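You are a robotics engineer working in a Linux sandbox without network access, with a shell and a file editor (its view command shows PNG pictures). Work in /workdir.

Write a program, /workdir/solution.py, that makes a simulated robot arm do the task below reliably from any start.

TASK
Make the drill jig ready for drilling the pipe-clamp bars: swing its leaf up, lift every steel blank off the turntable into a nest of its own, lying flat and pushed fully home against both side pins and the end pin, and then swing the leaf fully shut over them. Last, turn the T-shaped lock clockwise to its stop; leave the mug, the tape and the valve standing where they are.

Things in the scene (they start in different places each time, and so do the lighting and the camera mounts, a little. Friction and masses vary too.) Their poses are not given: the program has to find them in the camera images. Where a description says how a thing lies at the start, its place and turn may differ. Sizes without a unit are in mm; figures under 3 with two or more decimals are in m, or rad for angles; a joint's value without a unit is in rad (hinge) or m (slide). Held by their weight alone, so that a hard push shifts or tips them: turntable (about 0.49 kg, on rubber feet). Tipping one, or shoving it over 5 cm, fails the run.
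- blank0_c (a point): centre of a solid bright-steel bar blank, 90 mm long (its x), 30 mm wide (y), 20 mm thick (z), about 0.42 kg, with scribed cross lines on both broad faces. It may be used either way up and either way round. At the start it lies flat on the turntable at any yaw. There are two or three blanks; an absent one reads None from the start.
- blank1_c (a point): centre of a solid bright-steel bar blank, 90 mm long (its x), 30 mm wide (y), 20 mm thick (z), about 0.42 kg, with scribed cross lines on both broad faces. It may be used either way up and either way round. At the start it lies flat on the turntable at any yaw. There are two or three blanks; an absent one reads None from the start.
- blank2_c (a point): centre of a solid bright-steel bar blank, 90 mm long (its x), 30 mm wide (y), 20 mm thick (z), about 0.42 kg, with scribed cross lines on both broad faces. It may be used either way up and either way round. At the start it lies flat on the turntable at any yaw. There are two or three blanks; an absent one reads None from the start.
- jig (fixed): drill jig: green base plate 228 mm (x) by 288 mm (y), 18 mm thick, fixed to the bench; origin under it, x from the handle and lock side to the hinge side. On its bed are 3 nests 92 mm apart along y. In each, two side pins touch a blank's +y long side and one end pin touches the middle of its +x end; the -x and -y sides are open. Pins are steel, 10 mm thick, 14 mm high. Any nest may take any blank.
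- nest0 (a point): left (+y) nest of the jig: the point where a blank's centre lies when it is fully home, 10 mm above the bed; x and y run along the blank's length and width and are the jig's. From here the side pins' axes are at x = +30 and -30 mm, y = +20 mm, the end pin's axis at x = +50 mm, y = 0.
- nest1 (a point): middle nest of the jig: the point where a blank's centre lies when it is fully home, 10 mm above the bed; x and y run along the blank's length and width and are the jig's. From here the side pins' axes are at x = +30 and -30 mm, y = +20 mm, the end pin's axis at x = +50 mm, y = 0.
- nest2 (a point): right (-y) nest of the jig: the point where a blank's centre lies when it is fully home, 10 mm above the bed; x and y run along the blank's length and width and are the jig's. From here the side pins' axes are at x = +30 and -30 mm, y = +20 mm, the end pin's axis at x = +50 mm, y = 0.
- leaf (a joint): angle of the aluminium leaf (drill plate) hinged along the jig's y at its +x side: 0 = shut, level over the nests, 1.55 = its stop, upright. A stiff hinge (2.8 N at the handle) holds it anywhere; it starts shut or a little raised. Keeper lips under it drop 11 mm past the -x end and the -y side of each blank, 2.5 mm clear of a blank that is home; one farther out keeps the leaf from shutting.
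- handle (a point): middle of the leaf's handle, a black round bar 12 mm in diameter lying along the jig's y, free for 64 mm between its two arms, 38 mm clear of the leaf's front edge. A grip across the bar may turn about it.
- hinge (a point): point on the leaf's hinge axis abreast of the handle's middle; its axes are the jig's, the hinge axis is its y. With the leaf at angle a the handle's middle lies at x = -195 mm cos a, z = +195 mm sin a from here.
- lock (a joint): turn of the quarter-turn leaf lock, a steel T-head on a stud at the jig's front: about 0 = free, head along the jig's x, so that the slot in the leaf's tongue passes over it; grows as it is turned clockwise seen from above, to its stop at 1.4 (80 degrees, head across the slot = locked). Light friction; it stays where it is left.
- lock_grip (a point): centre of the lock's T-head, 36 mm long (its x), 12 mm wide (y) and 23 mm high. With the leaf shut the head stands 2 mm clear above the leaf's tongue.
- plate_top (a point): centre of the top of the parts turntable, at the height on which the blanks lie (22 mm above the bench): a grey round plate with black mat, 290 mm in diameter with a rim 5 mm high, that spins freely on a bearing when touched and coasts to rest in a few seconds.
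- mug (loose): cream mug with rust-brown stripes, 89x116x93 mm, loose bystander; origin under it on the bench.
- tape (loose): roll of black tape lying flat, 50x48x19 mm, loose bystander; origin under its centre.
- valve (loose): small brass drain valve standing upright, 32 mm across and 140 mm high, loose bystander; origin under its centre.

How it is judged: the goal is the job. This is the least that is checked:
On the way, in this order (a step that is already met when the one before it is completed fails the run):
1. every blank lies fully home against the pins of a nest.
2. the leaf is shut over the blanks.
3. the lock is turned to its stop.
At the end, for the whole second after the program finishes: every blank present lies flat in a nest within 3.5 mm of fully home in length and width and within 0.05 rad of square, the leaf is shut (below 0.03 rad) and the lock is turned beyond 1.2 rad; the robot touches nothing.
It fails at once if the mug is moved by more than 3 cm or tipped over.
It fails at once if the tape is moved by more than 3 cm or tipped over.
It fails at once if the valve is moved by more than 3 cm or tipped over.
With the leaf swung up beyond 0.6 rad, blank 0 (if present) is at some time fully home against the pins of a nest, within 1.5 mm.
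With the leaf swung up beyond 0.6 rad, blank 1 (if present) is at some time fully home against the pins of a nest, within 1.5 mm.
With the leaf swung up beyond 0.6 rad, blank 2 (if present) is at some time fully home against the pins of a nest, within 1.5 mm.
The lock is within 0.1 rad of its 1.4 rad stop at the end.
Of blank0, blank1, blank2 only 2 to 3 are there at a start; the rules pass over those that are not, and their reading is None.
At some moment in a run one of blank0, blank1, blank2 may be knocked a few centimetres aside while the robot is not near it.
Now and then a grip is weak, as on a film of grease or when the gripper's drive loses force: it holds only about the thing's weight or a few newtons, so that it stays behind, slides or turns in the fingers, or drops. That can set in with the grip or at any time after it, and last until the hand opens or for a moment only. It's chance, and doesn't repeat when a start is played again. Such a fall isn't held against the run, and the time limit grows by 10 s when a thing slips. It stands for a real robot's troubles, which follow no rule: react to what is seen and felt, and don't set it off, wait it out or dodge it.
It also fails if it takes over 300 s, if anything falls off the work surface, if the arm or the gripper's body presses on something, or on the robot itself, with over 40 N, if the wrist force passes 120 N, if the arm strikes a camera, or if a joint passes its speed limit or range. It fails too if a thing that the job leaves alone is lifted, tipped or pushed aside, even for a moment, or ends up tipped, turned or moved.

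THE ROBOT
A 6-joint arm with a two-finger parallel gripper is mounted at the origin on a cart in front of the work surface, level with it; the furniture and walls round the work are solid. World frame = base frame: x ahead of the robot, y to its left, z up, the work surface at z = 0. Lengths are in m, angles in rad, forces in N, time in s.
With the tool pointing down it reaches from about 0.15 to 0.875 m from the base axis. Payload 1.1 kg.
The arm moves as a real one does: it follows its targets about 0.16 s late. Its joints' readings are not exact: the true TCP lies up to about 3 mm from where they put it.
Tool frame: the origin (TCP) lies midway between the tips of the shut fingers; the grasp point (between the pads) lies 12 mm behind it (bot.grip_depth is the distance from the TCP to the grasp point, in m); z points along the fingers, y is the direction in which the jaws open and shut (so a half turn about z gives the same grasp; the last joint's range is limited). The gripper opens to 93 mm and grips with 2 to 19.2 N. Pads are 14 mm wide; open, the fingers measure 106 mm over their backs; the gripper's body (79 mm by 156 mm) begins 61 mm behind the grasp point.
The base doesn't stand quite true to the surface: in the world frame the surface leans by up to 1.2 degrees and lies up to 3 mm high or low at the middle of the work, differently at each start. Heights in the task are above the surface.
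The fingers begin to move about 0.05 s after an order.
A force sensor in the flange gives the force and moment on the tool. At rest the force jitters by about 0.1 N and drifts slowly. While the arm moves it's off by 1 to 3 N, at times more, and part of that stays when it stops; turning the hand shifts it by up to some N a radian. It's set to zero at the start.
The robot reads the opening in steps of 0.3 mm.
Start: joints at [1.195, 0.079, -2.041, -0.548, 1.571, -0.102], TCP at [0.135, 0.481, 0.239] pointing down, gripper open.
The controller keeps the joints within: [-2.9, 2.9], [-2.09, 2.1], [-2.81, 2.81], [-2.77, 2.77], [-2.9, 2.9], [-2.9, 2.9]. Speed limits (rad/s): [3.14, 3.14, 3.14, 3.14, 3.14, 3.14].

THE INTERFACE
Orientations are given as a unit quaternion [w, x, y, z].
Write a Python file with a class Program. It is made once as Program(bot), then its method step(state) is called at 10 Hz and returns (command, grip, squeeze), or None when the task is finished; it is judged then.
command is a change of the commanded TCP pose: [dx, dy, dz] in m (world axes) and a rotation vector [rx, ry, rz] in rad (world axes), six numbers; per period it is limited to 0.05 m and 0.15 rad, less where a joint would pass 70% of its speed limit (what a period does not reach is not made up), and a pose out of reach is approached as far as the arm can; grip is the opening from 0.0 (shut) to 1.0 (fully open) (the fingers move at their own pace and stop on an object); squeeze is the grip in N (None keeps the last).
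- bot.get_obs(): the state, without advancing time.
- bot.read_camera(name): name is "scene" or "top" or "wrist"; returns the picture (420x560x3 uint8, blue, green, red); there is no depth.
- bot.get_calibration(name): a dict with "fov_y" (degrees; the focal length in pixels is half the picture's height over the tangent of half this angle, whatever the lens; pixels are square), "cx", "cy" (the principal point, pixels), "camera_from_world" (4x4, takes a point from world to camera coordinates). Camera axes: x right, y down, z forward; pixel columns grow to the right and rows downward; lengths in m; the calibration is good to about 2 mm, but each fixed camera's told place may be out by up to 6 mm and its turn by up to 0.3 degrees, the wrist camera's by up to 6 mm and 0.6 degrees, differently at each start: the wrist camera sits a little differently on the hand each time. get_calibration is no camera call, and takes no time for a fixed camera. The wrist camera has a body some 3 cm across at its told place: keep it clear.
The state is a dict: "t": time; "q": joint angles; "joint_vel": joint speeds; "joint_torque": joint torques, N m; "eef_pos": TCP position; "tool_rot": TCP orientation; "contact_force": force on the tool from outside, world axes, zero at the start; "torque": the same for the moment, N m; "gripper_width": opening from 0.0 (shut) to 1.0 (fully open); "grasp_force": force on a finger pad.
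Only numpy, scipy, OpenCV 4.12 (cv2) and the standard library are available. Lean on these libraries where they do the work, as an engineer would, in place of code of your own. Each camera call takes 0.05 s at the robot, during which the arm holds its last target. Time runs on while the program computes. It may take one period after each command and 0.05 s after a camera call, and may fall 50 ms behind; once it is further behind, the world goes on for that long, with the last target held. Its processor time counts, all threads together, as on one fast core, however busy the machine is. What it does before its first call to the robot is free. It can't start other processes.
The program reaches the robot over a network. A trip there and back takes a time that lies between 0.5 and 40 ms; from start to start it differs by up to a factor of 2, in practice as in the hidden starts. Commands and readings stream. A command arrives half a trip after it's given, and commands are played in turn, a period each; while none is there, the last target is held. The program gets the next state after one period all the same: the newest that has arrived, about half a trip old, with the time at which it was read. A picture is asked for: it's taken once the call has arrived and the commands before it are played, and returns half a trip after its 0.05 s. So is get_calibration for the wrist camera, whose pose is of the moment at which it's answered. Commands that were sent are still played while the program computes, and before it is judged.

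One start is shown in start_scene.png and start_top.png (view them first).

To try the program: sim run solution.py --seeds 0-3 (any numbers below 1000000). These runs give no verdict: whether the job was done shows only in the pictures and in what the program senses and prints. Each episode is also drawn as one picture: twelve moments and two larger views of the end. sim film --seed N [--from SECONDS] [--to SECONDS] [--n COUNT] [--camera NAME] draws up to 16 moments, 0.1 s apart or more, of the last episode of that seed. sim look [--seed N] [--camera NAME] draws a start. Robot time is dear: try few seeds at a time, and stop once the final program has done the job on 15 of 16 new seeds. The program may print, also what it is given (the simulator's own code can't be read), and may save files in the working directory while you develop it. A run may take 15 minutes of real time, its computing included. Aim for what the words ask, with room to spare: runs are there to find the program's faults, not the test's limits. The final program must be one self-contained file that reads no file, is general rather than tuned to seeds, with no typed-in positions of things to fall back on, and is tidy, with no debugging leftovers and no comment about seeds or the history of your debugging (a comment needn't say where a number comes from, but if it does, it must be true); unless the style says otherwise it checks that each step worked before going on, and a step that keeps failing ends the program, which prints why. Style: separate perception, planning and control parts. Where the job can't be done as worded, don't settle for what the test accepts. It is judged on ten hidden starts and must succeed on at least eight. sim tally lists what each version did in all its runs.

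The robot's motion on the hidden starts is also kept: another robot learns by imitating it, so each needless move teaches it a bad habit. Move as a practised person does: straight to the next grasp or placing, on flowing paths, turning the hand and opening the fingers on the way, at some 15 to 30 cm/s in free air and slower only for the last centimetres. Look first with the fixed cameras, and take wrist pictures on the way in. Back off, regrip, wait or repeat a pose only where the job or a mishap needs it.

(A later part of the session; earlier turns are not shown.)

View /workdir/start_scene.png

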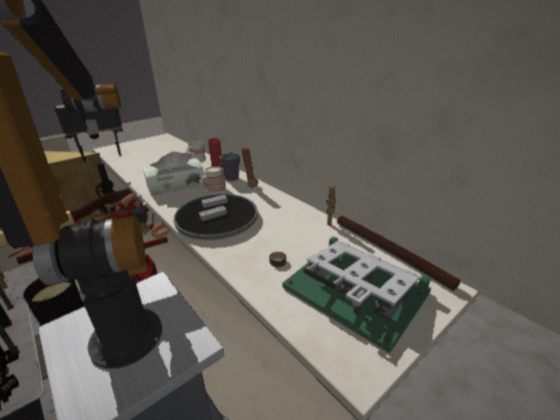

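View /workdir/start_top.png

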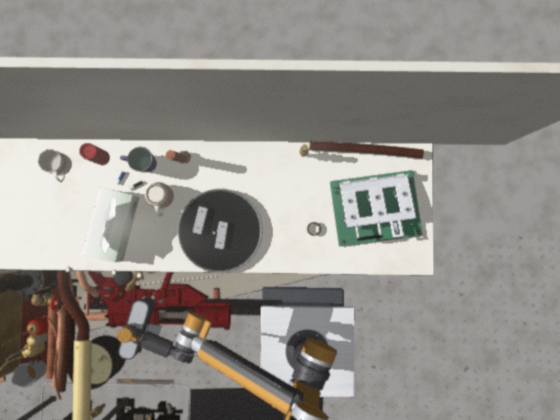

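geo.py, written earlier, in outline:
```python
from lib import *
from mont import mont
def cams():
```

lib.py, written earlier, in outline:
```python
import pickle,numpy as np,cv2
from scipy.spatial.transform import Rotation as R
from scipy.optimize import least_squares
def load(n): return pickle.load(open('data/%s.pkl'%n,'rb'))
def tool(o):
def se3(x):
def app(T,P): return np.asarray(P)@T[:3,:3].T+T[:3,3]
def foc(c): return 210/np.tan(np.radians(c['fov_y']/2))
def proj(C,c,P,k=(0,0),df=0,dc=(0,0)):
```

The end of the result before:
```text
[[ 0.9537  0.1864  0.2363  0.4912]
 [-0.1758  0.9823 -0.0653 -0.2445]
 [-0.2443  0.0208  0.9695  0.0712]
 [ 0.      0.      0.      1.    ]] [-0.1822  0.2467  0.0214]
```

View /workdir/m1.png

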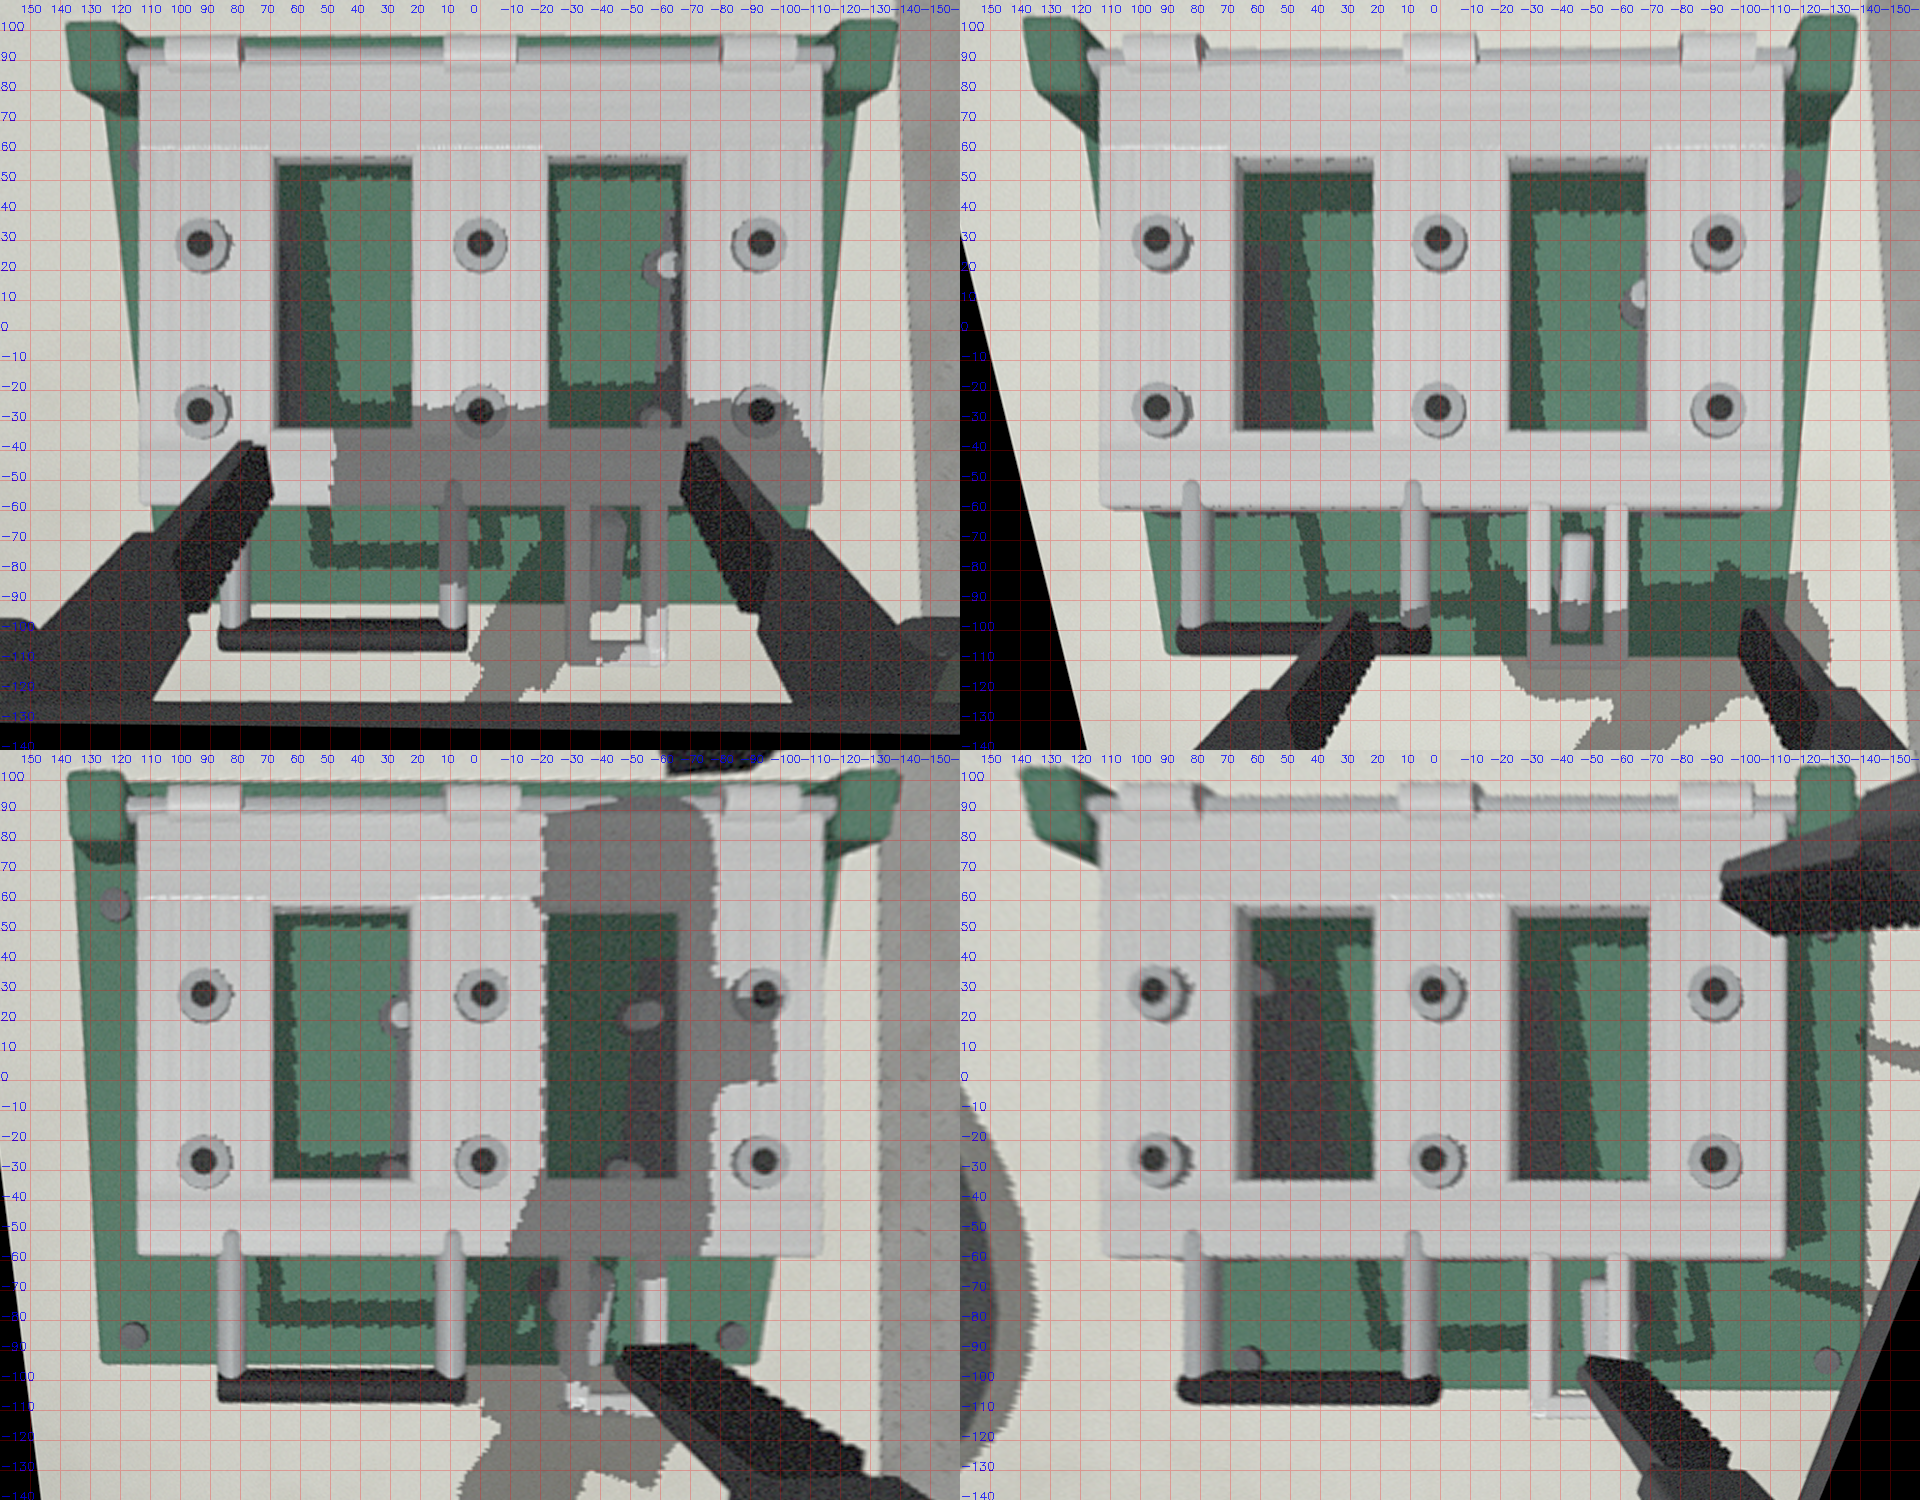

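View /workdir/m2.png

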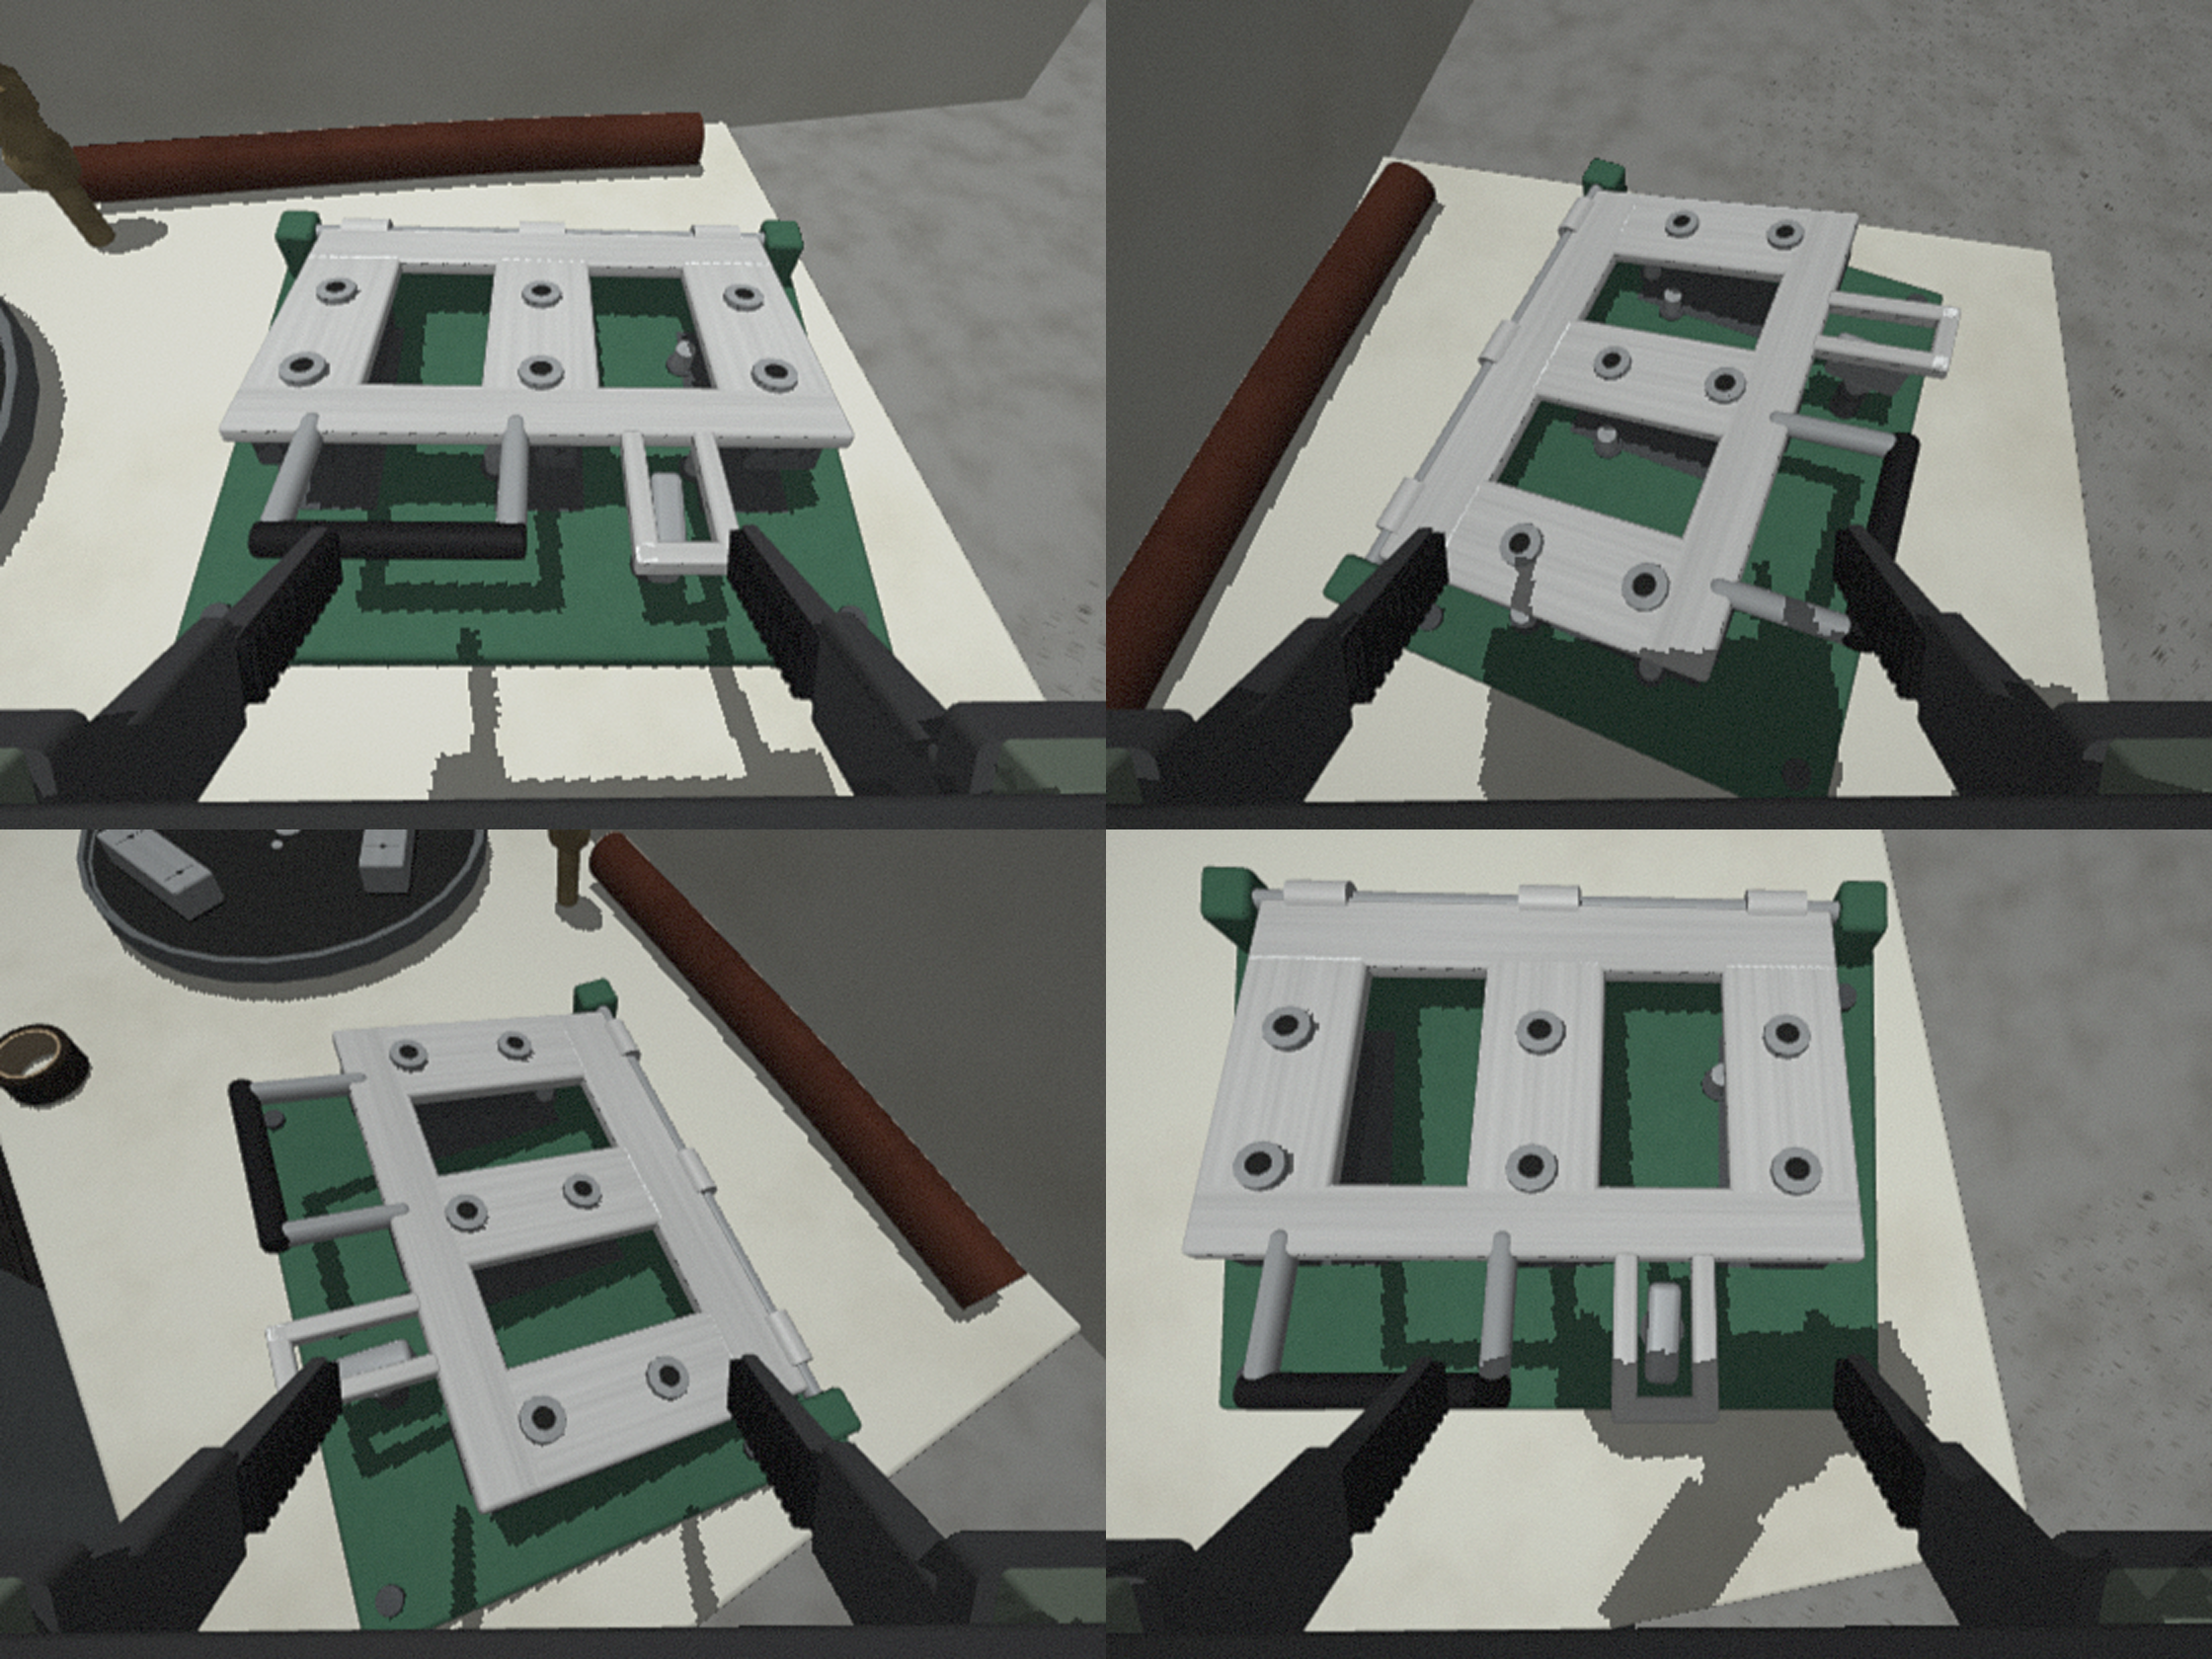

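```bash
cd /workdir; cat > geo2.py <<'E'
from geo import *
L,C=cams()
# jig-aligned frame through bushing centre
def tri(d,Cs):
    s=least_squares(lambda P:np.concatenate([proj(Cs[i],pics[i]['cal'],P)-d[i] for i in d]),[0,0,-.03]);return s.x,np.abs(s.fun).max()
for n,d in dict(scrFL={8:(184,241),12:(138,146),13:(176,306)},scrFR={8:(468,241),12:(197,390),13:(164,60)}).items():print(n,tri(d,C))
a=.2467-.004
F=se3(np.r_[0,0,0,0,-a,0])
ims=[]
for z in(-.055,):
    mont([ortho(pics[i]['im'],C[i]@F,pics[i]['cal'],z,(-.14,.14),(-.16,.16),3000) for i in(9,14,13,12)],2,'m1.png')
E
python3 geo2.py
```

View /workdir/m1.png

```text
scrFL (array([-0.0832,  0.0387,  0.0403]), np.float64(129.65815264790882))
scrFR (array([-0.1114, -0.1224, -0.6559]), np.float64(134.29780921594477))
```

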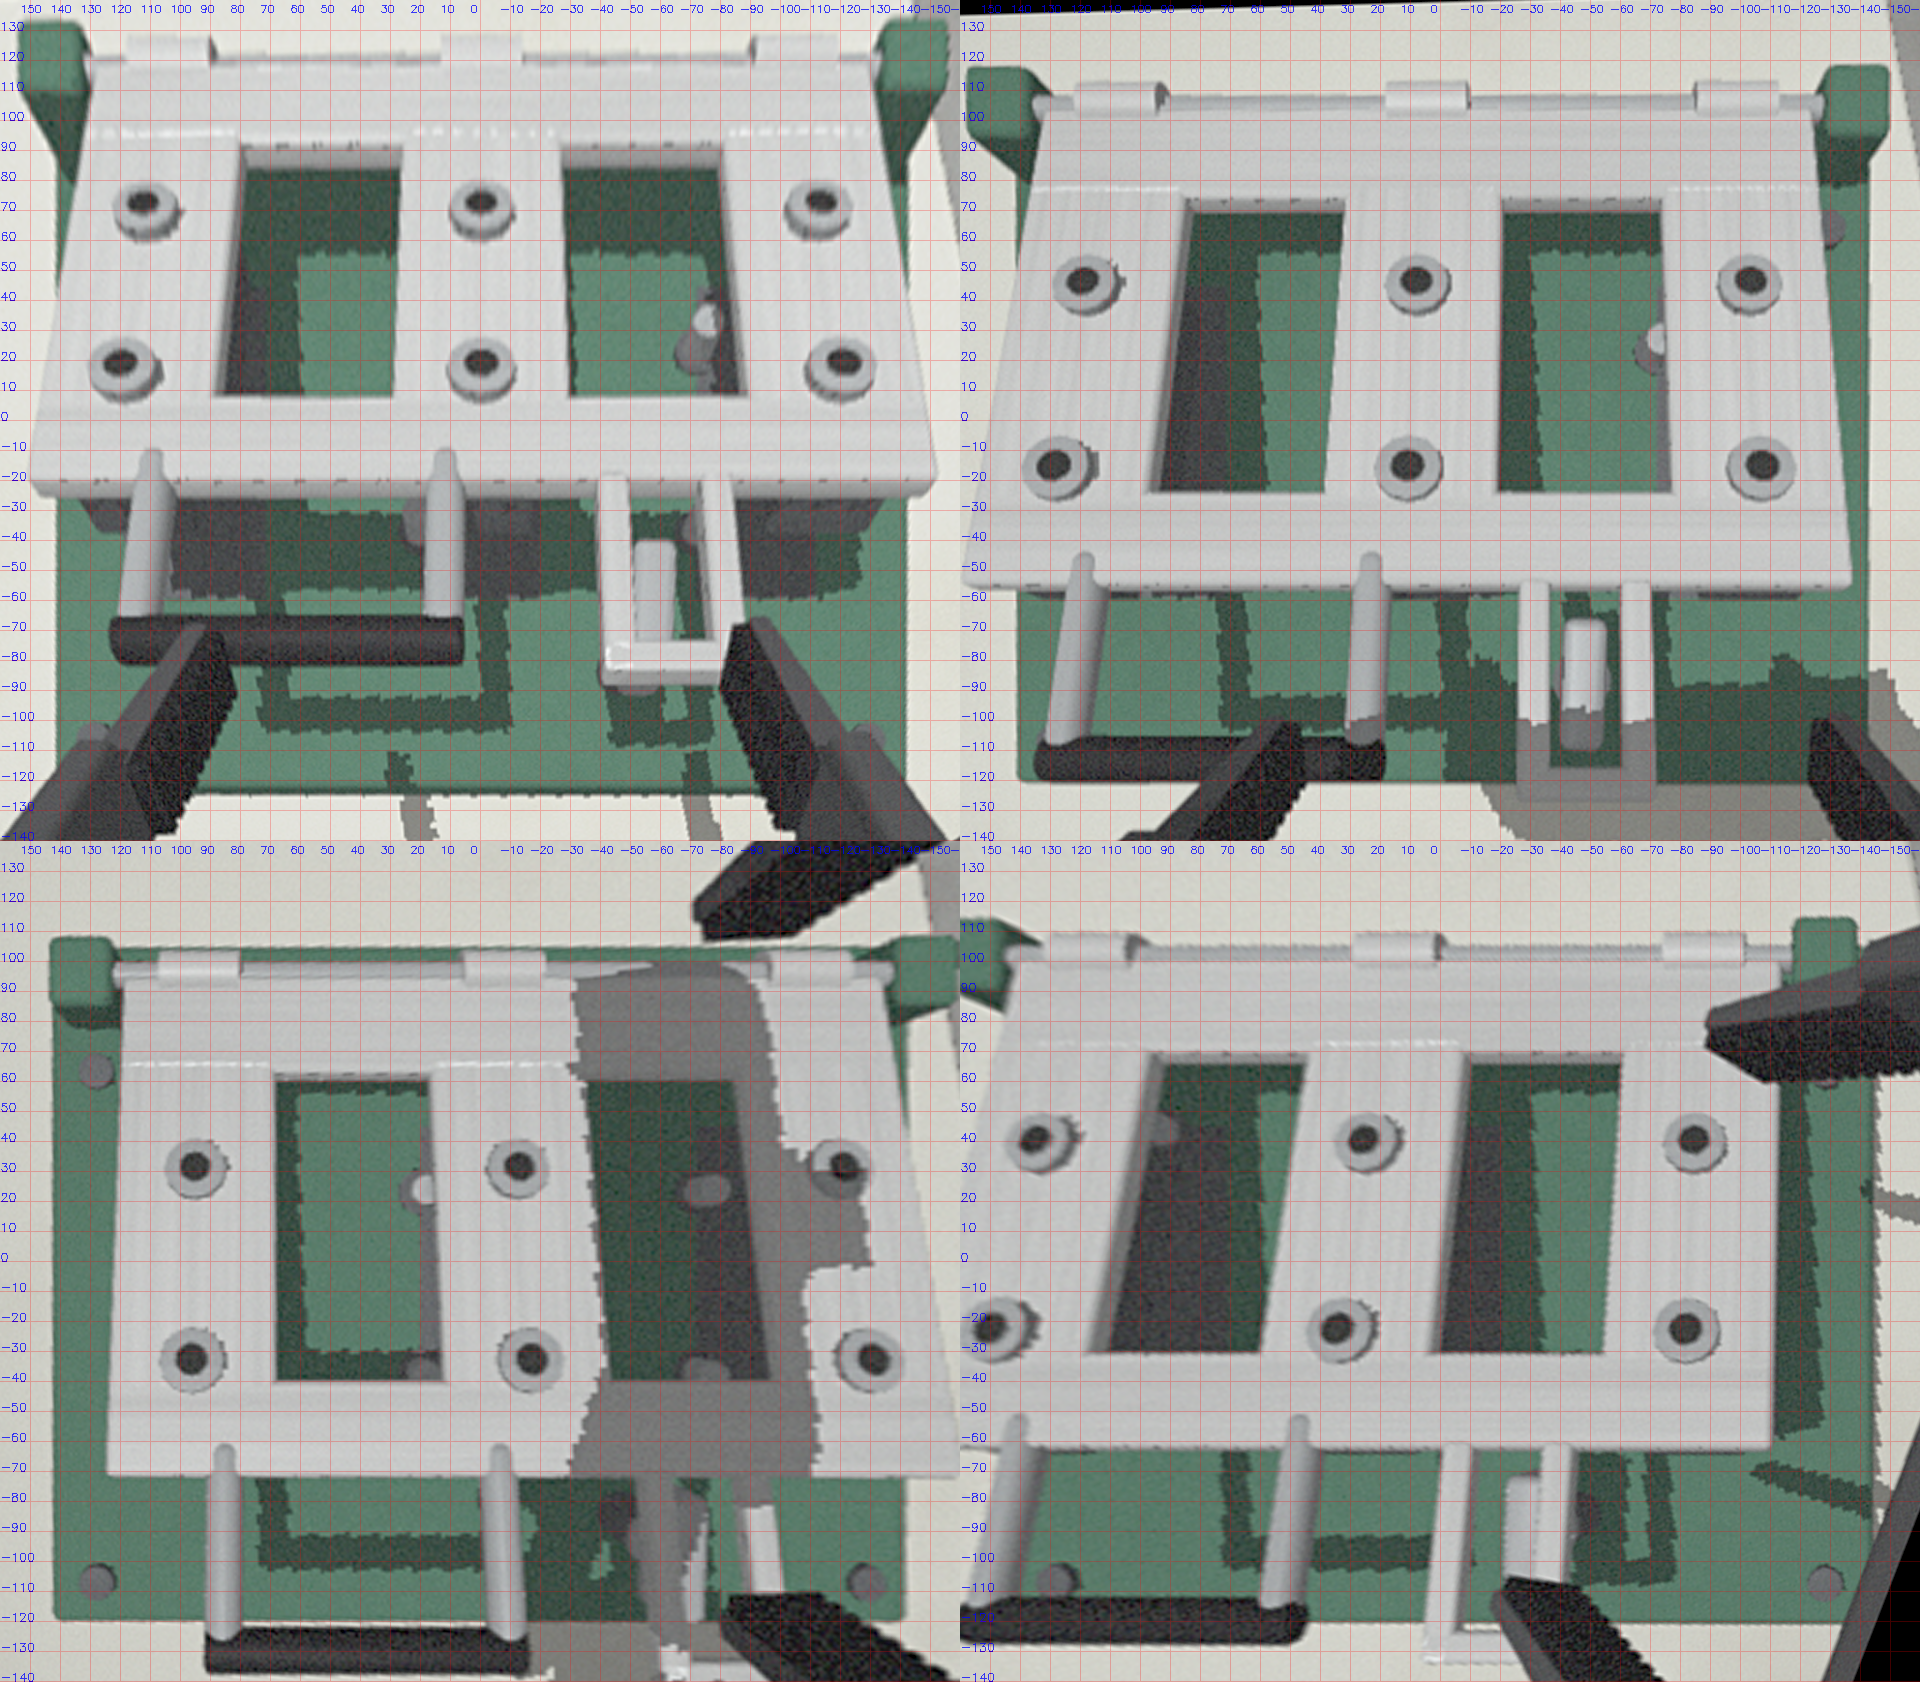

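```bash
cd /workdir; cat fw.txt > p2.py; cat >> p2.py <<'E'
class Program(Base):
    name='survey1'
    def snap(s,c='wrist',tag=''):
        t=s.st['t'];s.pics.append(dict(cam=c,tag=tag,t0=t,im=s.bot.read_camera(c),st=s.bot.get_obs(),cal=s.cal[c]))
    def main(s):
        s.cal={c:s.bot.get_calibration(c) for c in('top','scene','wrist')}
        L=R.from_euler('ZYX',[-0.1822,0.2467,0.0214]);o=np.array([.4912,-.2445,.0712]);J=R.from_euler('ZYX',[-0.1822,0.004,0.0208])
        H=o+L.apply([.093,.045,-.008]);O=H-J.apply([.096,.045,.048]);a0=.243
        def hp(a,th,back=0):
            r=J*R.from_euler('y',-th)*ori(-np.pi/2)
            return H+J.apply([-.195*np.cos(a),0,.195*np.sin(a)])+r.apply([0,0,.015-back]),r
        s.g=.45
        yield from s.go([.36,.2,.24],ori(-.2),.3,1)
        p,r=hp(a0,.1,.08)
        n=0
        for c in s.go(p,r,.3,1):
            yield c;n+=1
            if n%4==0:s.snap(tag='mv')
        n=0
        for c in s.go(*hp(a0,.1),.1):
            yield c;n+=1
            if n%3==0:s.snap(tag='mv')
        yield from s.wait(4);s.snap(tag='at');s.g=0;s.sq=12;yield from s.wait(5);s.snap(tag='grip')
        for i in range(1,31):
            u=i/30;u=u*u*(3-2*u);yield s.cmd(*hp(a0+(1.52-a0)*u,.1+.6*u))
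        yield from s.wait(4);s.snap(tag='up');s.g=.45;yield from s.wait(3)
        yield from s.go(*hp(1.52,.7,.07));yield from s.wait(4);s.snap();s.g=1
        for p,y,t in[((-.06,0,.2),0,.3),((-.02,0,.12),0,.3),((-.08,0,.14),0,.75),((-.08,.08,.16),-1.2,.5),((-.08,-.08,.16),.6,.5)]:
            yield from s.go(O+J.apply(p),J*ori(y,t));yield from s.wait(5);s.snap()
        s.snap('top');s.snap('scene')
        B=np.array([.5521,.1881,.043]);yaw=np.arctan2(.0123,.054);S=R.from_euler('x',.02)
        yield from s.go(O+J.apply((-.08,.05,.16)),J*ori(0,.3));s.g=.65
        r=S*ori(yaw,.3);g=B+[0,0,-.014]+r.apply([0,0,.0])+[.003,0,0]
        yield from s.go(g+[0,0,.09],r,.3);yield from s.wait(4);s.snap()
        yield from s.go(g,r);yield from s.wait(4);s.snap();s.g=0;s.sq=19.2;yield from s.wait(6);s.snap()
        yield from s.go(g+[0,0,.08],r);yield from s.wait(4);s.snap()
        N=lambda x,y,z:O+J.apply([.003+.003+x,.092+y,.018+.006+z]);r=J*ori(0,.3)
        yield from s.go(N(-.02,-.005,.09),r);yield from s.wait(4);s.snap()
        yield from s.go(N(-.006,-.006,.03),r);yield from s.wait(4);s.snap()
        yield from s.go(N(-.006,-.006,.009),r);yield from s.wait(4)
        for d in([0,0,-1],[1,0,0],[0,1,0]):
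            d=J.apply(d);f0=s.st['contact_force'].copy();print('push',d)
            for i in range(40):
                f=s.st['contact_force']-f0;print(J.inv().apply(s.p-N(0,0,0))*1e3,J.inv().apply(s.st['eef_pos']-N(0,0,0))*1e3,J.inv().apply(f))
                if -f@d>9:break
                yield s.cmd(s.p+d*.0005,s.r)
            for i in range(4):
                yield from s.wait(1);print(J.inv().apply(s.p-N(0,0,0))*1e3,J.inv().apply(s.st['eef_pos']-N(0,0,0))*1e3,J.inv().apply(s.st['contact_force']-f0))
            for i in range(20):
                if -(s.st['contact_force']-f0)@d<4:break
                yield s.cmd(s.p-d*.0002,s.r);yield from s.wait(1)
        s.snap();s.g=.55;yield from s.wait(4);s.snap()
        yield from s.go(N(-.02,0,.08),r);yield from s.wait(4);s.snap()
E
sim run p2.py --seeds 0; python3 - <<'E'
from lib import *
log,pics=load('survey1');print([(i,p['tag']) for i,p in enumerate(pics)])
t0=[p for p in pics if p['tag']=='at'][0]['t0']
for l in log:
    if t0<l['t']<t0+5:print('%.2f'%l['t'],(l['eef_pos']-l['pc'])*1e3,l['contact_force'],l['torque'],'%.3f %.1f'%(l['gripper_width'],l['grasp_force']),l['q'].round(2))
E
```

```text
seed 0: ran (59.1 s)
  peaks (forces smoothed over 0.04 s; joint_speed as a share of its limit): {'wrist_N': 35.84, 'joint_speed': 0.39}
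  printed:
    push [-0.0002  0.0212 -0.9998]
    [-6. -6.  9.] [-5.8306 -5.3604  9.7759] [0. 0. 0.]
    [-6.  -6.   8.5] [-5.8175 -5.3777  9.7986] [-0.2493  0.3968 -0.0621]
    [-6. -6.  8.] [-5.7326 -5.3818  9.8658] [-0.2975  0.5654  0.1157]
    [-6.  -6.   7.5] [-5.842  -5.3663  9.3042] [-0.4031  0.5174 -0.344 ]
    [-6. -6.  7.] [-5.7941 -5.4106  8.763 ] [-0.3291  0.0713 -0.0671]
    [-6.  -6.   6.5] [-5.8396 -5.4084  8.1606] [-0.3803  0.6674  0.12  ]
    [-6. -6.  6.] [-5.8609 -5.3936  7.6286] [-0.3423  0.2086  0.0341]
    [-6.  -6.   5.5] [-5.886  -5.4283  7.0991] [-0.13    0.4149  0.1473]
    [-6. -6.  5.] [-5.8875 -5.4463  6.5953] [-0.1458  0.3739  0.2326]
    [-6.  -6.   4.5] [-5.8844 -5.3932  6.0795] [-0.4379  0.3197  0.4816]
    [-6. -6.  4.] [-5.8877 -5.2871  5.5654] [-0.3135  0.405   0.4718]
    [-6.  -6.   3.5] [-5.8789 -5.308   5.0838] [0.1146 0.5095 0.0491]
    [-6. -6.  3.] [-5.8782 -5.3192  4.5874] [-0.4253  0.365  -0.2847]
    [-6.  -6.   2.5] [-5.8736 -5.296   4.084 ] [0.0956 0.3808 0.246 ]
    [-6. -6.  2.] [-5.8781 -5.3236  3.5863] [-0.4843  0.4978  0.0082]
    [-6.  -6.   1.5] [-5.6638 -5.3801  3.3387] [-0.773   0.4257  1.4261]
    [-6. -6.  1.] [-5.3023 -5.4827  3.3035] [-0.9146  0.7031  3.6268]
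    [-6.  -6.   0.5] [-4.9645 -5.5536  3.2675] [-1.7113  1.0214  6.4569]
    [-6. -6. -0.] [-4.6058 -5.6624  3.2572] [-2.5171  1.0729 10.4334]
    [-6. -6. -0.] [-4.2226 -5.7499  3.2631] [-3.134   1.3823 12.0271]
    [-6. -6. -0.] [-4.0477 -5.8052  3.2274] [-3.4916  1.6348 12.5002]
    [-6. -6. -0.] [-3.9736 -5.8199  3.272 ] [-3.4708  1.2598 12.4995]
    [-6. -6. -0.] [-3.9866 -5.8107  3.2621] [-3.5645  0.8753 12.7821]
    push [ 0.9834 -0.1812 -0.004 ]
    [-6.  -6.   3.6] [-6.6979 -5.1159  3.3419] [0. 0. 0.]
    [-5.5 -6.   3.6] [-6.7445 -5.0977  3.3892] [-0.2038 -0.0232 -0.6252]
    [-5.  -6.   3.6] [-6.7481 -5.0996  3.3825] [-0.3163 -0.1427 -0.4451]
    [-4.5 -6.   3.6] [-6.6662 -5.1181  3.367 ] [-1.2482  0.1425 -0.0073]
    [-4.  -6.   3.6] [-5.9979 -5.2757  3.52  ] [-0.8402 -0.3777 -1.7495]
    [-3.5 -6.   3.6] [-5.232  -5.3116  3.7306] [-0.4746 -0.6465 -2.7308]
    [-3.  -6.   3.6] [-4.2953 -5.3293  4.1474] [-0.9992  0.2599 -2.7583]
    [-2.5 -6.   3.6] [-3.4585 -5.3441  4.4818] [-0.7947 -0.1193 -2.5801]
    [-2.  -6.   3.6] [-2.7135 -5.3635  4.7788] [-0.554  -0.5401 -2.5585]
    [-1.5 -6.   3.6] [-2.0737 -5.3886  4.9623] [-0.5184 -0.1212 -2.4578]
    [-1.  -6.   3.6] [-1.6543 -5.3673  4.718 ] [-1.0414 -0.3351 -2.4742]
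    [-0.5 -6.   3.6] [-1.1978 -5.3448  4.5344] [-0.8549 -0.0375 -2.2951]
    [ 0.  -6.   3.6] [-0.6927 -5.3421  4.4523] [-0.7985 -0.0459 -2.518 ]
    [ 0.5 -6.   3.6] [-0.2295 -5.3477  4.3799] [-0.913   0.1804 -2.6134]
    [ 1.  -6.   3.6] [ 0.2694 -5.3394  4.3535] [-0.7065 -0.0781 -2.3351]
    [ 1.5 -6.   3.6] [ 0.7779 -5.3594  4.3682] [-0.8057 -0.2265 -2.4782]
    [ 2.  -6.   3.6] [ 0.8261 -5.3504  4.0422] [-2.5322 -0.0302 -2.2728]
    [ 2.5 -6.   3.6] [ 0.8785 -5.337   3.7352] [-4.919  -0.0273 -1.5587]
    [ 3.  -6.   3.6] [ 0.9024 -5.3308  3.4566] [-8.0158  0.2584 -0.4928]
    [ 3.5 -6.   3.6] [ 0.8887 -5.346   3.3126] [-10.6818   0.2926   1.928 ]
    [ 3.5 -6.   3.6] [ 0.9272 -5.3468  3.2649] [-13.7546   0.5876   4.6876]
    [ 3.5 -6.   3.6] [ 0.9408 -5.3402  3.2389] [-14.9167   0.908    5.9821]
    [ 3.5 -6.   3.6] [ 0.9294 -5.3492  3.2363] [-15.3197   0.5165   6.442 ]
    [ 3.5 -6.   3.6] [ 0.9302 -5.346   3.2273] [-15.433    0.6804   6.3211]
    push [0.1812 0.9832 0.0208]
    [ 0.5 -6.   3.6] [ 0.8648 -4.8402  3.7979] [0. 0. 0.]
    [ 0.5 -5.5  3.6] [ 0.8322 -4.7923  3.8298] [ 0.7276  0.5322 -0.3042]
    [ 0.5 -5.   3.6] [ 0.8506 -4.8061  3.926 ] [1.0094 0.2291 0.0672]
    [ 0.5 -4.5  3.6] [ 0.8365 -4.7846  4.1099] [1.5532 0.3164 0.0469]
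    [ 0.5 -4.   3.6] [ 0.8096 -4.8196  4.3559] [ 1.6867  0.4334 -0.0406]
    [ 0.5 -3.5  3.6] [ 0.8248 -4.4055  4.5146] [1.3915 0.314  0.107 ]
    [ 0.5 -3.   3.6] [ 0.811  -3.6673  4.5158] [1.5228 0.2479 0.0737]
    [ 0.5 -2.5  3.6] [ 0.8217 -2.9589  4.52  ] [1.9968 0.4928 0.018 ]
    [ 0.5 -2.   3.6] [ 0.8051 -2.3064  4.4981] [ 1.7367 -0.0752  0.192 ]
    [ 0.5 -1.5  3.6] [ 0.7993 -1.7291  4.4967] [ 1.7143  0.2496 -0.062 ]
    [ 0.5 -1.   3.6] [ 0.783  -1.1951  4.4733] [2.3398 0.5217 0.2399]
    [ 0.5 -0.5  3.6] [ 0.7771 -0.8702  4.4887] [ 2.2802 -0.7307 -0.28  ]
    [0.5 0.  3.6] [ 0.7474 -0.8182  4.501 ] [ 2.1741 -1.7732  0.0713]
    [0.5 0.5 3.6] [ 0.724  -0.7517  4.5205] [ 2.1858 -2.9577  0.1595]
    [0.5 1.  3.6] [ 0.7072 -0.6812  4.5397] [ 2.4435 -4.7573 -0.1687]
    [0.5 1.5 3.6] [ 0.6959 -0.6229  4.5662] [ 2.57   -5.7688 -0.3311]
    [0.5 2.  3.6] [ 0.675  -0.5823  4.5912] [ 3.0206 -6.7064 -0.338 ]
    [0.5 2.5 3.6] [ 0.6604 -0.5518  4.6144] [ 2.6121 -7.878  -0.37  ]
    [0.5 3.  3.6] [ 0.6482 -0.5184  4.6229] [ 3.1046 -9.1047 -0.7343]
    [0.5 3.  3.6] [ 0.6486 -0.5074  4.6544] [ 2.76   -9.8999 -0.8311]
    [0.5 3.  3.6] [ 0.6528 -0.5262  4.6598] [  3.0379 -10.6304  -0.8871]
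    [0.5 3.  3.6] [ 0.6336 -0.5121  4.649 ] [  2.7103 -10.3912  -1.3679]
    [0.5 3.  3.6] [ 0.6424 -0.5126  4.6517] [  2.8317 -10.6963  -1.1653]
seed 0 drawn, picture: /workdir/pics/film_3_0.png
1 run
[(0, 'mv'), (1, 'mv'), (2, 'mv'), (3, 'mv'), (4, 'mv'), (5, 'mv'), (6, 'mv'), (7, 'mv'), (8, 'mv'), (9, 'mv'), (10, 'at'), (11, 'grip'), (12, 'up'), (13, ''), (14, ''), (15, ''), (16, ''), (17, ''), (18, ''), (19, ''), (20, ''), (21, ''), (22, ''), (23, ''), (24, ''), (25, ''), (26, ''), (27, ''), (28, ''), (29, '')]
7.23 [0.2743 0.56   0.8655] [ -3.2548 -20.7409  -0.0258] [-0.7014  0.1643 -0.254 ] 0.413 0.0 [-0.57  0.35 -2.41 -1.28  1.62  1.19]
7.33 [0.2589 0.5783 0.8162] [ -3.373  -20.7841  -0.2513] [-0.7156  0.1599 -0.2624] 0.154 0.0 [-0.57  0.35 -2.41 -1.28  1.62  1.19]
7.43 [-1.1677  0.823  -0.1905] [ -4.6521 -22.4938  -0.9141] [-0.9515  0.4751 -0.3567] 0.125 12.0 [-0.57  0.36 -2.42 -1.28  1.62  1.19]
7.53 [-1.1639  0.8254 -0.1762] [ -4.8437 -22.3515  -0.7744] [-0.8974  0.5074 -0.3535] 0.125 12.0 [-0.57  0.36 -2.42 -1.28  1.62  1.19]
7.63 [-1.1667  0.8194 -0.1715] [ -4.7665 -22.476   -0.5703] [-0.905   0.5167 -0.3515] 0.125 12.0 [-0.57  0.36 -2.42 -1.28  1.62  1.19]
7.80 [-1.389   0.8775 -0.9669] [ -4.6164 -22.2621  -0.7606] [-0.9108  0.5093 -0.3509] 0.125 12.0 [-0.57  0.36 -2.42 -1.28  1.62  1.19]
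7.90 [-2.0706  1.0673 -3.2793] [ -5.0979 -22.5177  -0.8467] [-0.9486  0.54   -0.3521] 0.125 12.0 [-0.57  0.36 -2.42 -1.28  1.62  1.19]
8.00 [-3.0178  1.3261 -6.3809] [ -5.3588 -24.696   -5.1306] [-1.2802  0.6337 -0.3886] 0.125 12.0 [-0.57  0.35 -2.42 -1.28  1.62  1.19]
8.10 [-3.8708  1.5708 -8.5807] [ -7.869  -23.5408  -3.8577] [-1.1375  1.1955 -0.3594] 0.125 12.0 [-0.57  0.35 -2.42 -1.28  1.62  1.19]
8.20 [ -4.8738   1.8571 -10.5229] [ -9.204  -23.6786  -4.0434] [-1.0935  1.2975 -0.3572] 0.125 11.9 [-0.57  0.34 -2.42 -1.28  1.63  1.19]
8.30 [ -6.1086   2.1663 -12.4695] [ -8.5189 -23.9472  -4.5817] [-1.1299  1.2901 -0.3723] 0.125 12.0 [-0.57  0.33 -2.42 -1.28  1.63  1.19]
8.40 [ -7.5369   2.4992 -14.2541] [-10.8553 -23.1853  -2.4336] [-1.0079  1.5788 -0.3834] 0.125 12.0 [-0.57  0.31 -2.42 -1.28  1.64  1.19]
8.50 [ -9.2422   2.8713 -15.8729] [-10.2775 -23.2478  -3.3443] [-1.0699  1.5633 -0.4123] 0.125 12.0 [-0.57  0.3  -2.42 -1.28  1.65  1.19]
8.60 [-11.1842   3.3131 -17.3285] [-11.657  -24.1779  -2.8724] [-1.0587  1.794  -0.4449] 0.125 12.0 [-0.57  0.28 -2.42 -1.29  1.65  1.19]
8.70 [-13.4069   3.7816 -18.6746] [-16.6556 -22.4282   0.7539] [-0.7829  2.4965 -0.4378] 0.125 12.0 [-0.57  0.27 -2.42 -1.29  1.66  1.19]
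8.80 [-15.8561   4.2802 -19.8106] [-22.9658 -19.2042   4.6572] [-0.3822  3.4865 -0.417 ] 0.125 12.0 [-0.57  0.25 -2.41 -1.29  1.67  1.2 ]
8.90 [-18.3177   4.7498 -20.512 ] [-30.1716 -17.0755   9.8875] [ 0.1087  4.3411 -0.3518] 0.131 12.0 [-0.57  0.24 -2.41 -1.3   1.68  1.2 ]
9.00 [-19.2987   4.9406 -19.8217] [-31.1627 -14.325   13.9597] [ 0.556   4.3314 -0.2666] 0.160 12.0 [-0.57  0.23 -2.4  -1.31  1.69  1.2 ]
9.10 [-19.7278   5.0086 -18.3753] [-32.854  -12.0512  16.6281] [ 0.8148  4.3961 -0.2178] 0.204 12.0 [-0.57  0.23 -2.39 -1.32  1.7   1.21]
9.20 [-19.3347   4.6789 -16.1038] [-19.5834 -17.9257   8.805 ] [ 0.039   2.4978 -0.3808] 0.125 13.5 [-0.57  0.22 -2.37 -1.33  1.71  1.21]
9.30 [-18.3869   4.3941 -12.9983] [-14.7308 -18.2866   5.5329] [-0.0981  1.8548 -0.4026] 0.125 12.0 [-0.56  0.22 -2.35 -1.35  1.72  1.22]
9.40 [-18.6671   4.3834 -11.469 ] [-13.5576 -19.1832   5.3136] [-0.2231  1.5998 -0.4559] 0.125 12.0 [-0.56  0.23 -2.33 -1.36  1.73  1.23]
9.50 [-18.9348   4.3576 -10.0944] [-11.5715 -19.1749   3.5665] [-0.2871  1.4168 -0.4813] 0.125 12.0 [-0.56  0.24 -2.31 -1.38  1.74  1.24]
9.60 [-19.0157   4.3333  -8.698 ] [ -8.9434 -20.6915   4.1717] [-0.3369  1.2865 -0.5321] 0.125 12.0 [-0.55  0.25 -2.29 -1.41  1.75  1.25]
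9.70 [-18.8519   4.2222  -7.2391] [ -8.9752 -20.0474   2.2086] [-0.3662  1.196  -0.5512] 0.125 12.0 [-0.55  0.27 -2.27 -1.43  1.76  1.26]
9.80 [-18.4567   4.0688  -5.824 ] [ -8.5383 -20.1611   2.4733] [-0.39    1.1184 -0.5799] 0.125 12.0 [-0.54  0.28 -2.25 -1.45  1.76  1.27]
9.90 [-17.8017   3.8753  -4.5168] [ -9.0195 -20.1796   1.6734] [-0.4072  1.0713 -0.615 ] 0.125 12.0 [-0.54  0.3  -2.23 -1.48  1.77  1.27]
10.00 [-16.8789   3.6223  -3.3021] [ -8.0432 -20.1622   1.02  ] [-0.4139  1.0493 -0.6412] 0.125 12.0 [-0.53  0.32 -2.21 -1.5   1.77  1.28]
10.10 [-15.4949   3.3072  -2.2084] [ -6.9984 -20.9431   1.9904] [-0.4157  0.9894 -0.6567] 0.125 12.0 [-0.53  0.34 -2.19 -1.53  1.78  1.29]
10.20 [-13.6754   2.9112  -1.5177] [ -7.9268 -21.02     0.7658] [-0.4443  1.0062 -0.7194] 0.125 12.0 [-0.53  0.37 -2.17 -1.55  1.78  1.3 ]
10.30 [-11.7676   2.4902  -1.0177] [ -7.0632 -22.1006   1.841 ] [-0.4745  0.9658 -0.7475] 0.125 12.0 [-0.52  0.39 -2.15 -1.57  1.78  1.31]
10.40 [-9.7437  2.0762 -0.5894] [ -7.4543 -21.5358   1.3838] [-0.5058  0.9697 -0.7817] 0.125 12.0 [-0.52  0.4  -2.13 -1.59  1.79  1.31]
10.50 [-7.5772  1.6589 -0.2145] [ -7.0664 -22.5202   1.7347] [-0.5415  0.9795 -0.8206] 0.125 12.0 [-0.52  0.42 -2.12 -1.61  1.79  1.32]
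10.60 [-5.2302  1.2202  0.0994] [ -6.559  -23.0258   1.4577] [-0.5891  0.9736 -0.8691] 0.125 12.0 [-0.51  0.43 -2.11 -1.62  1.79  1.32]
10.70 [-2.7188  0.7268  0.3447] [ -6.3777 -23.2329   1.6411] [-0.6185  0.9646 -0.9026] 0.125 12.0 [-0.51  0.44 -2.1  -1.63  1.79  1.32]
10.80 [-0.8462  0.3725  0.554 ] [ -7.4903 -23.6316   1.1357] [-0.6663  0.9835 -0.9449] 0.125 12.0 [-0.51  0.44 -2.1  -1.63  1.79  1.33]
10.90 [-0.1913  0.2436  0.5943] [ -7.1297 -23.4746   1.1576] [-0.6911  1.0098 -0.9615] 0.125 12.0 [-0.51  0.45 -2.1  -1.64  1.79  1.33]
11.00 [-0.0626  0.2276  0.62  ] [ -7.1023 -23.7265   0.3487] [-0.7177  1.0592 -0.9923] 0.125 12.0 [-0.51  0.45 -2.1  -1.64  1.79  1.33]
11.10 [-0.0429  0.2148  0.6152] [ -7.3354 -24.1146   0.5403] [-0.7244  1.059  -1.0016] 0.125 12.0 [-0.51  0.45 -2.1  -1.64  1.79  1.33]
11.27 [0.5577 1.2329 1.1041] [ -3.3544 -20.3141   1.0318] [-0.3499  0.3383 -0.5674] 0.160 0.0 [-0.51  0.45 -2.1  -1.64  1.8   1.33]
11.37 [1.2614 1.8883 1.6801] [ -3.4855 -21.3028   0.4921] [-0.4072  0.3636 -0.6202] 0.387 0.0 [-0.51  0.45 -2.09 -1.64  1.8   1.33]
11.47 [1.2527 1.8541 1.6642] [ -3.4192 -21.2651   0.1511] [-0.4084  0.3558 -0.621 ] 0.442 0.0 [-0.51  0.45 -2.09 -1.64  1.79  1.33]
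11.57 [ 4.4846  1.227  -2.3731] [ -3.1666 -21.1226   0.426 ] [-0.4022  0.3624 -0.6167] 0.448 0.0 [-0.51  0.45 -2.09 -1.64  1.79  1.33]
11.67 [ 11.6402   0.3494 -11.4728] [ -2.6027 -21.8408   0.3351] [-0.4063  0.352  -0.619 ] 0.451 0.0 [-0.51  0.44 -2.1  -1.63  1.79  1.33]
11.77 [ 16.6472  -0.5312 -18.9217] [ -2.6289 -21.932    0.0181] [-0.3979  0.3665 -0.6156] 0.451 0.0 [-0.51  0.42 -2.11 -1.62  1.8   1.32]
11.87 [ 18.6751  -1.1895 -20.8157] [ -3.701  -21.6525   0.1459] [-0.4029  0.3711 -0.6081] 0.451 0.0 [-0.52  0.38 -2.13 -1.6   1.8   1.32]
11.97 [ 16.8804  -1.0836 -17.7406] [ -2.6174 -21.6269  -0.1463] [-0.4066  0.3611 -0.6156] 0.451 0.0 [-0.53  0.33 -2.15 -1.57  1.8   1.31]
```

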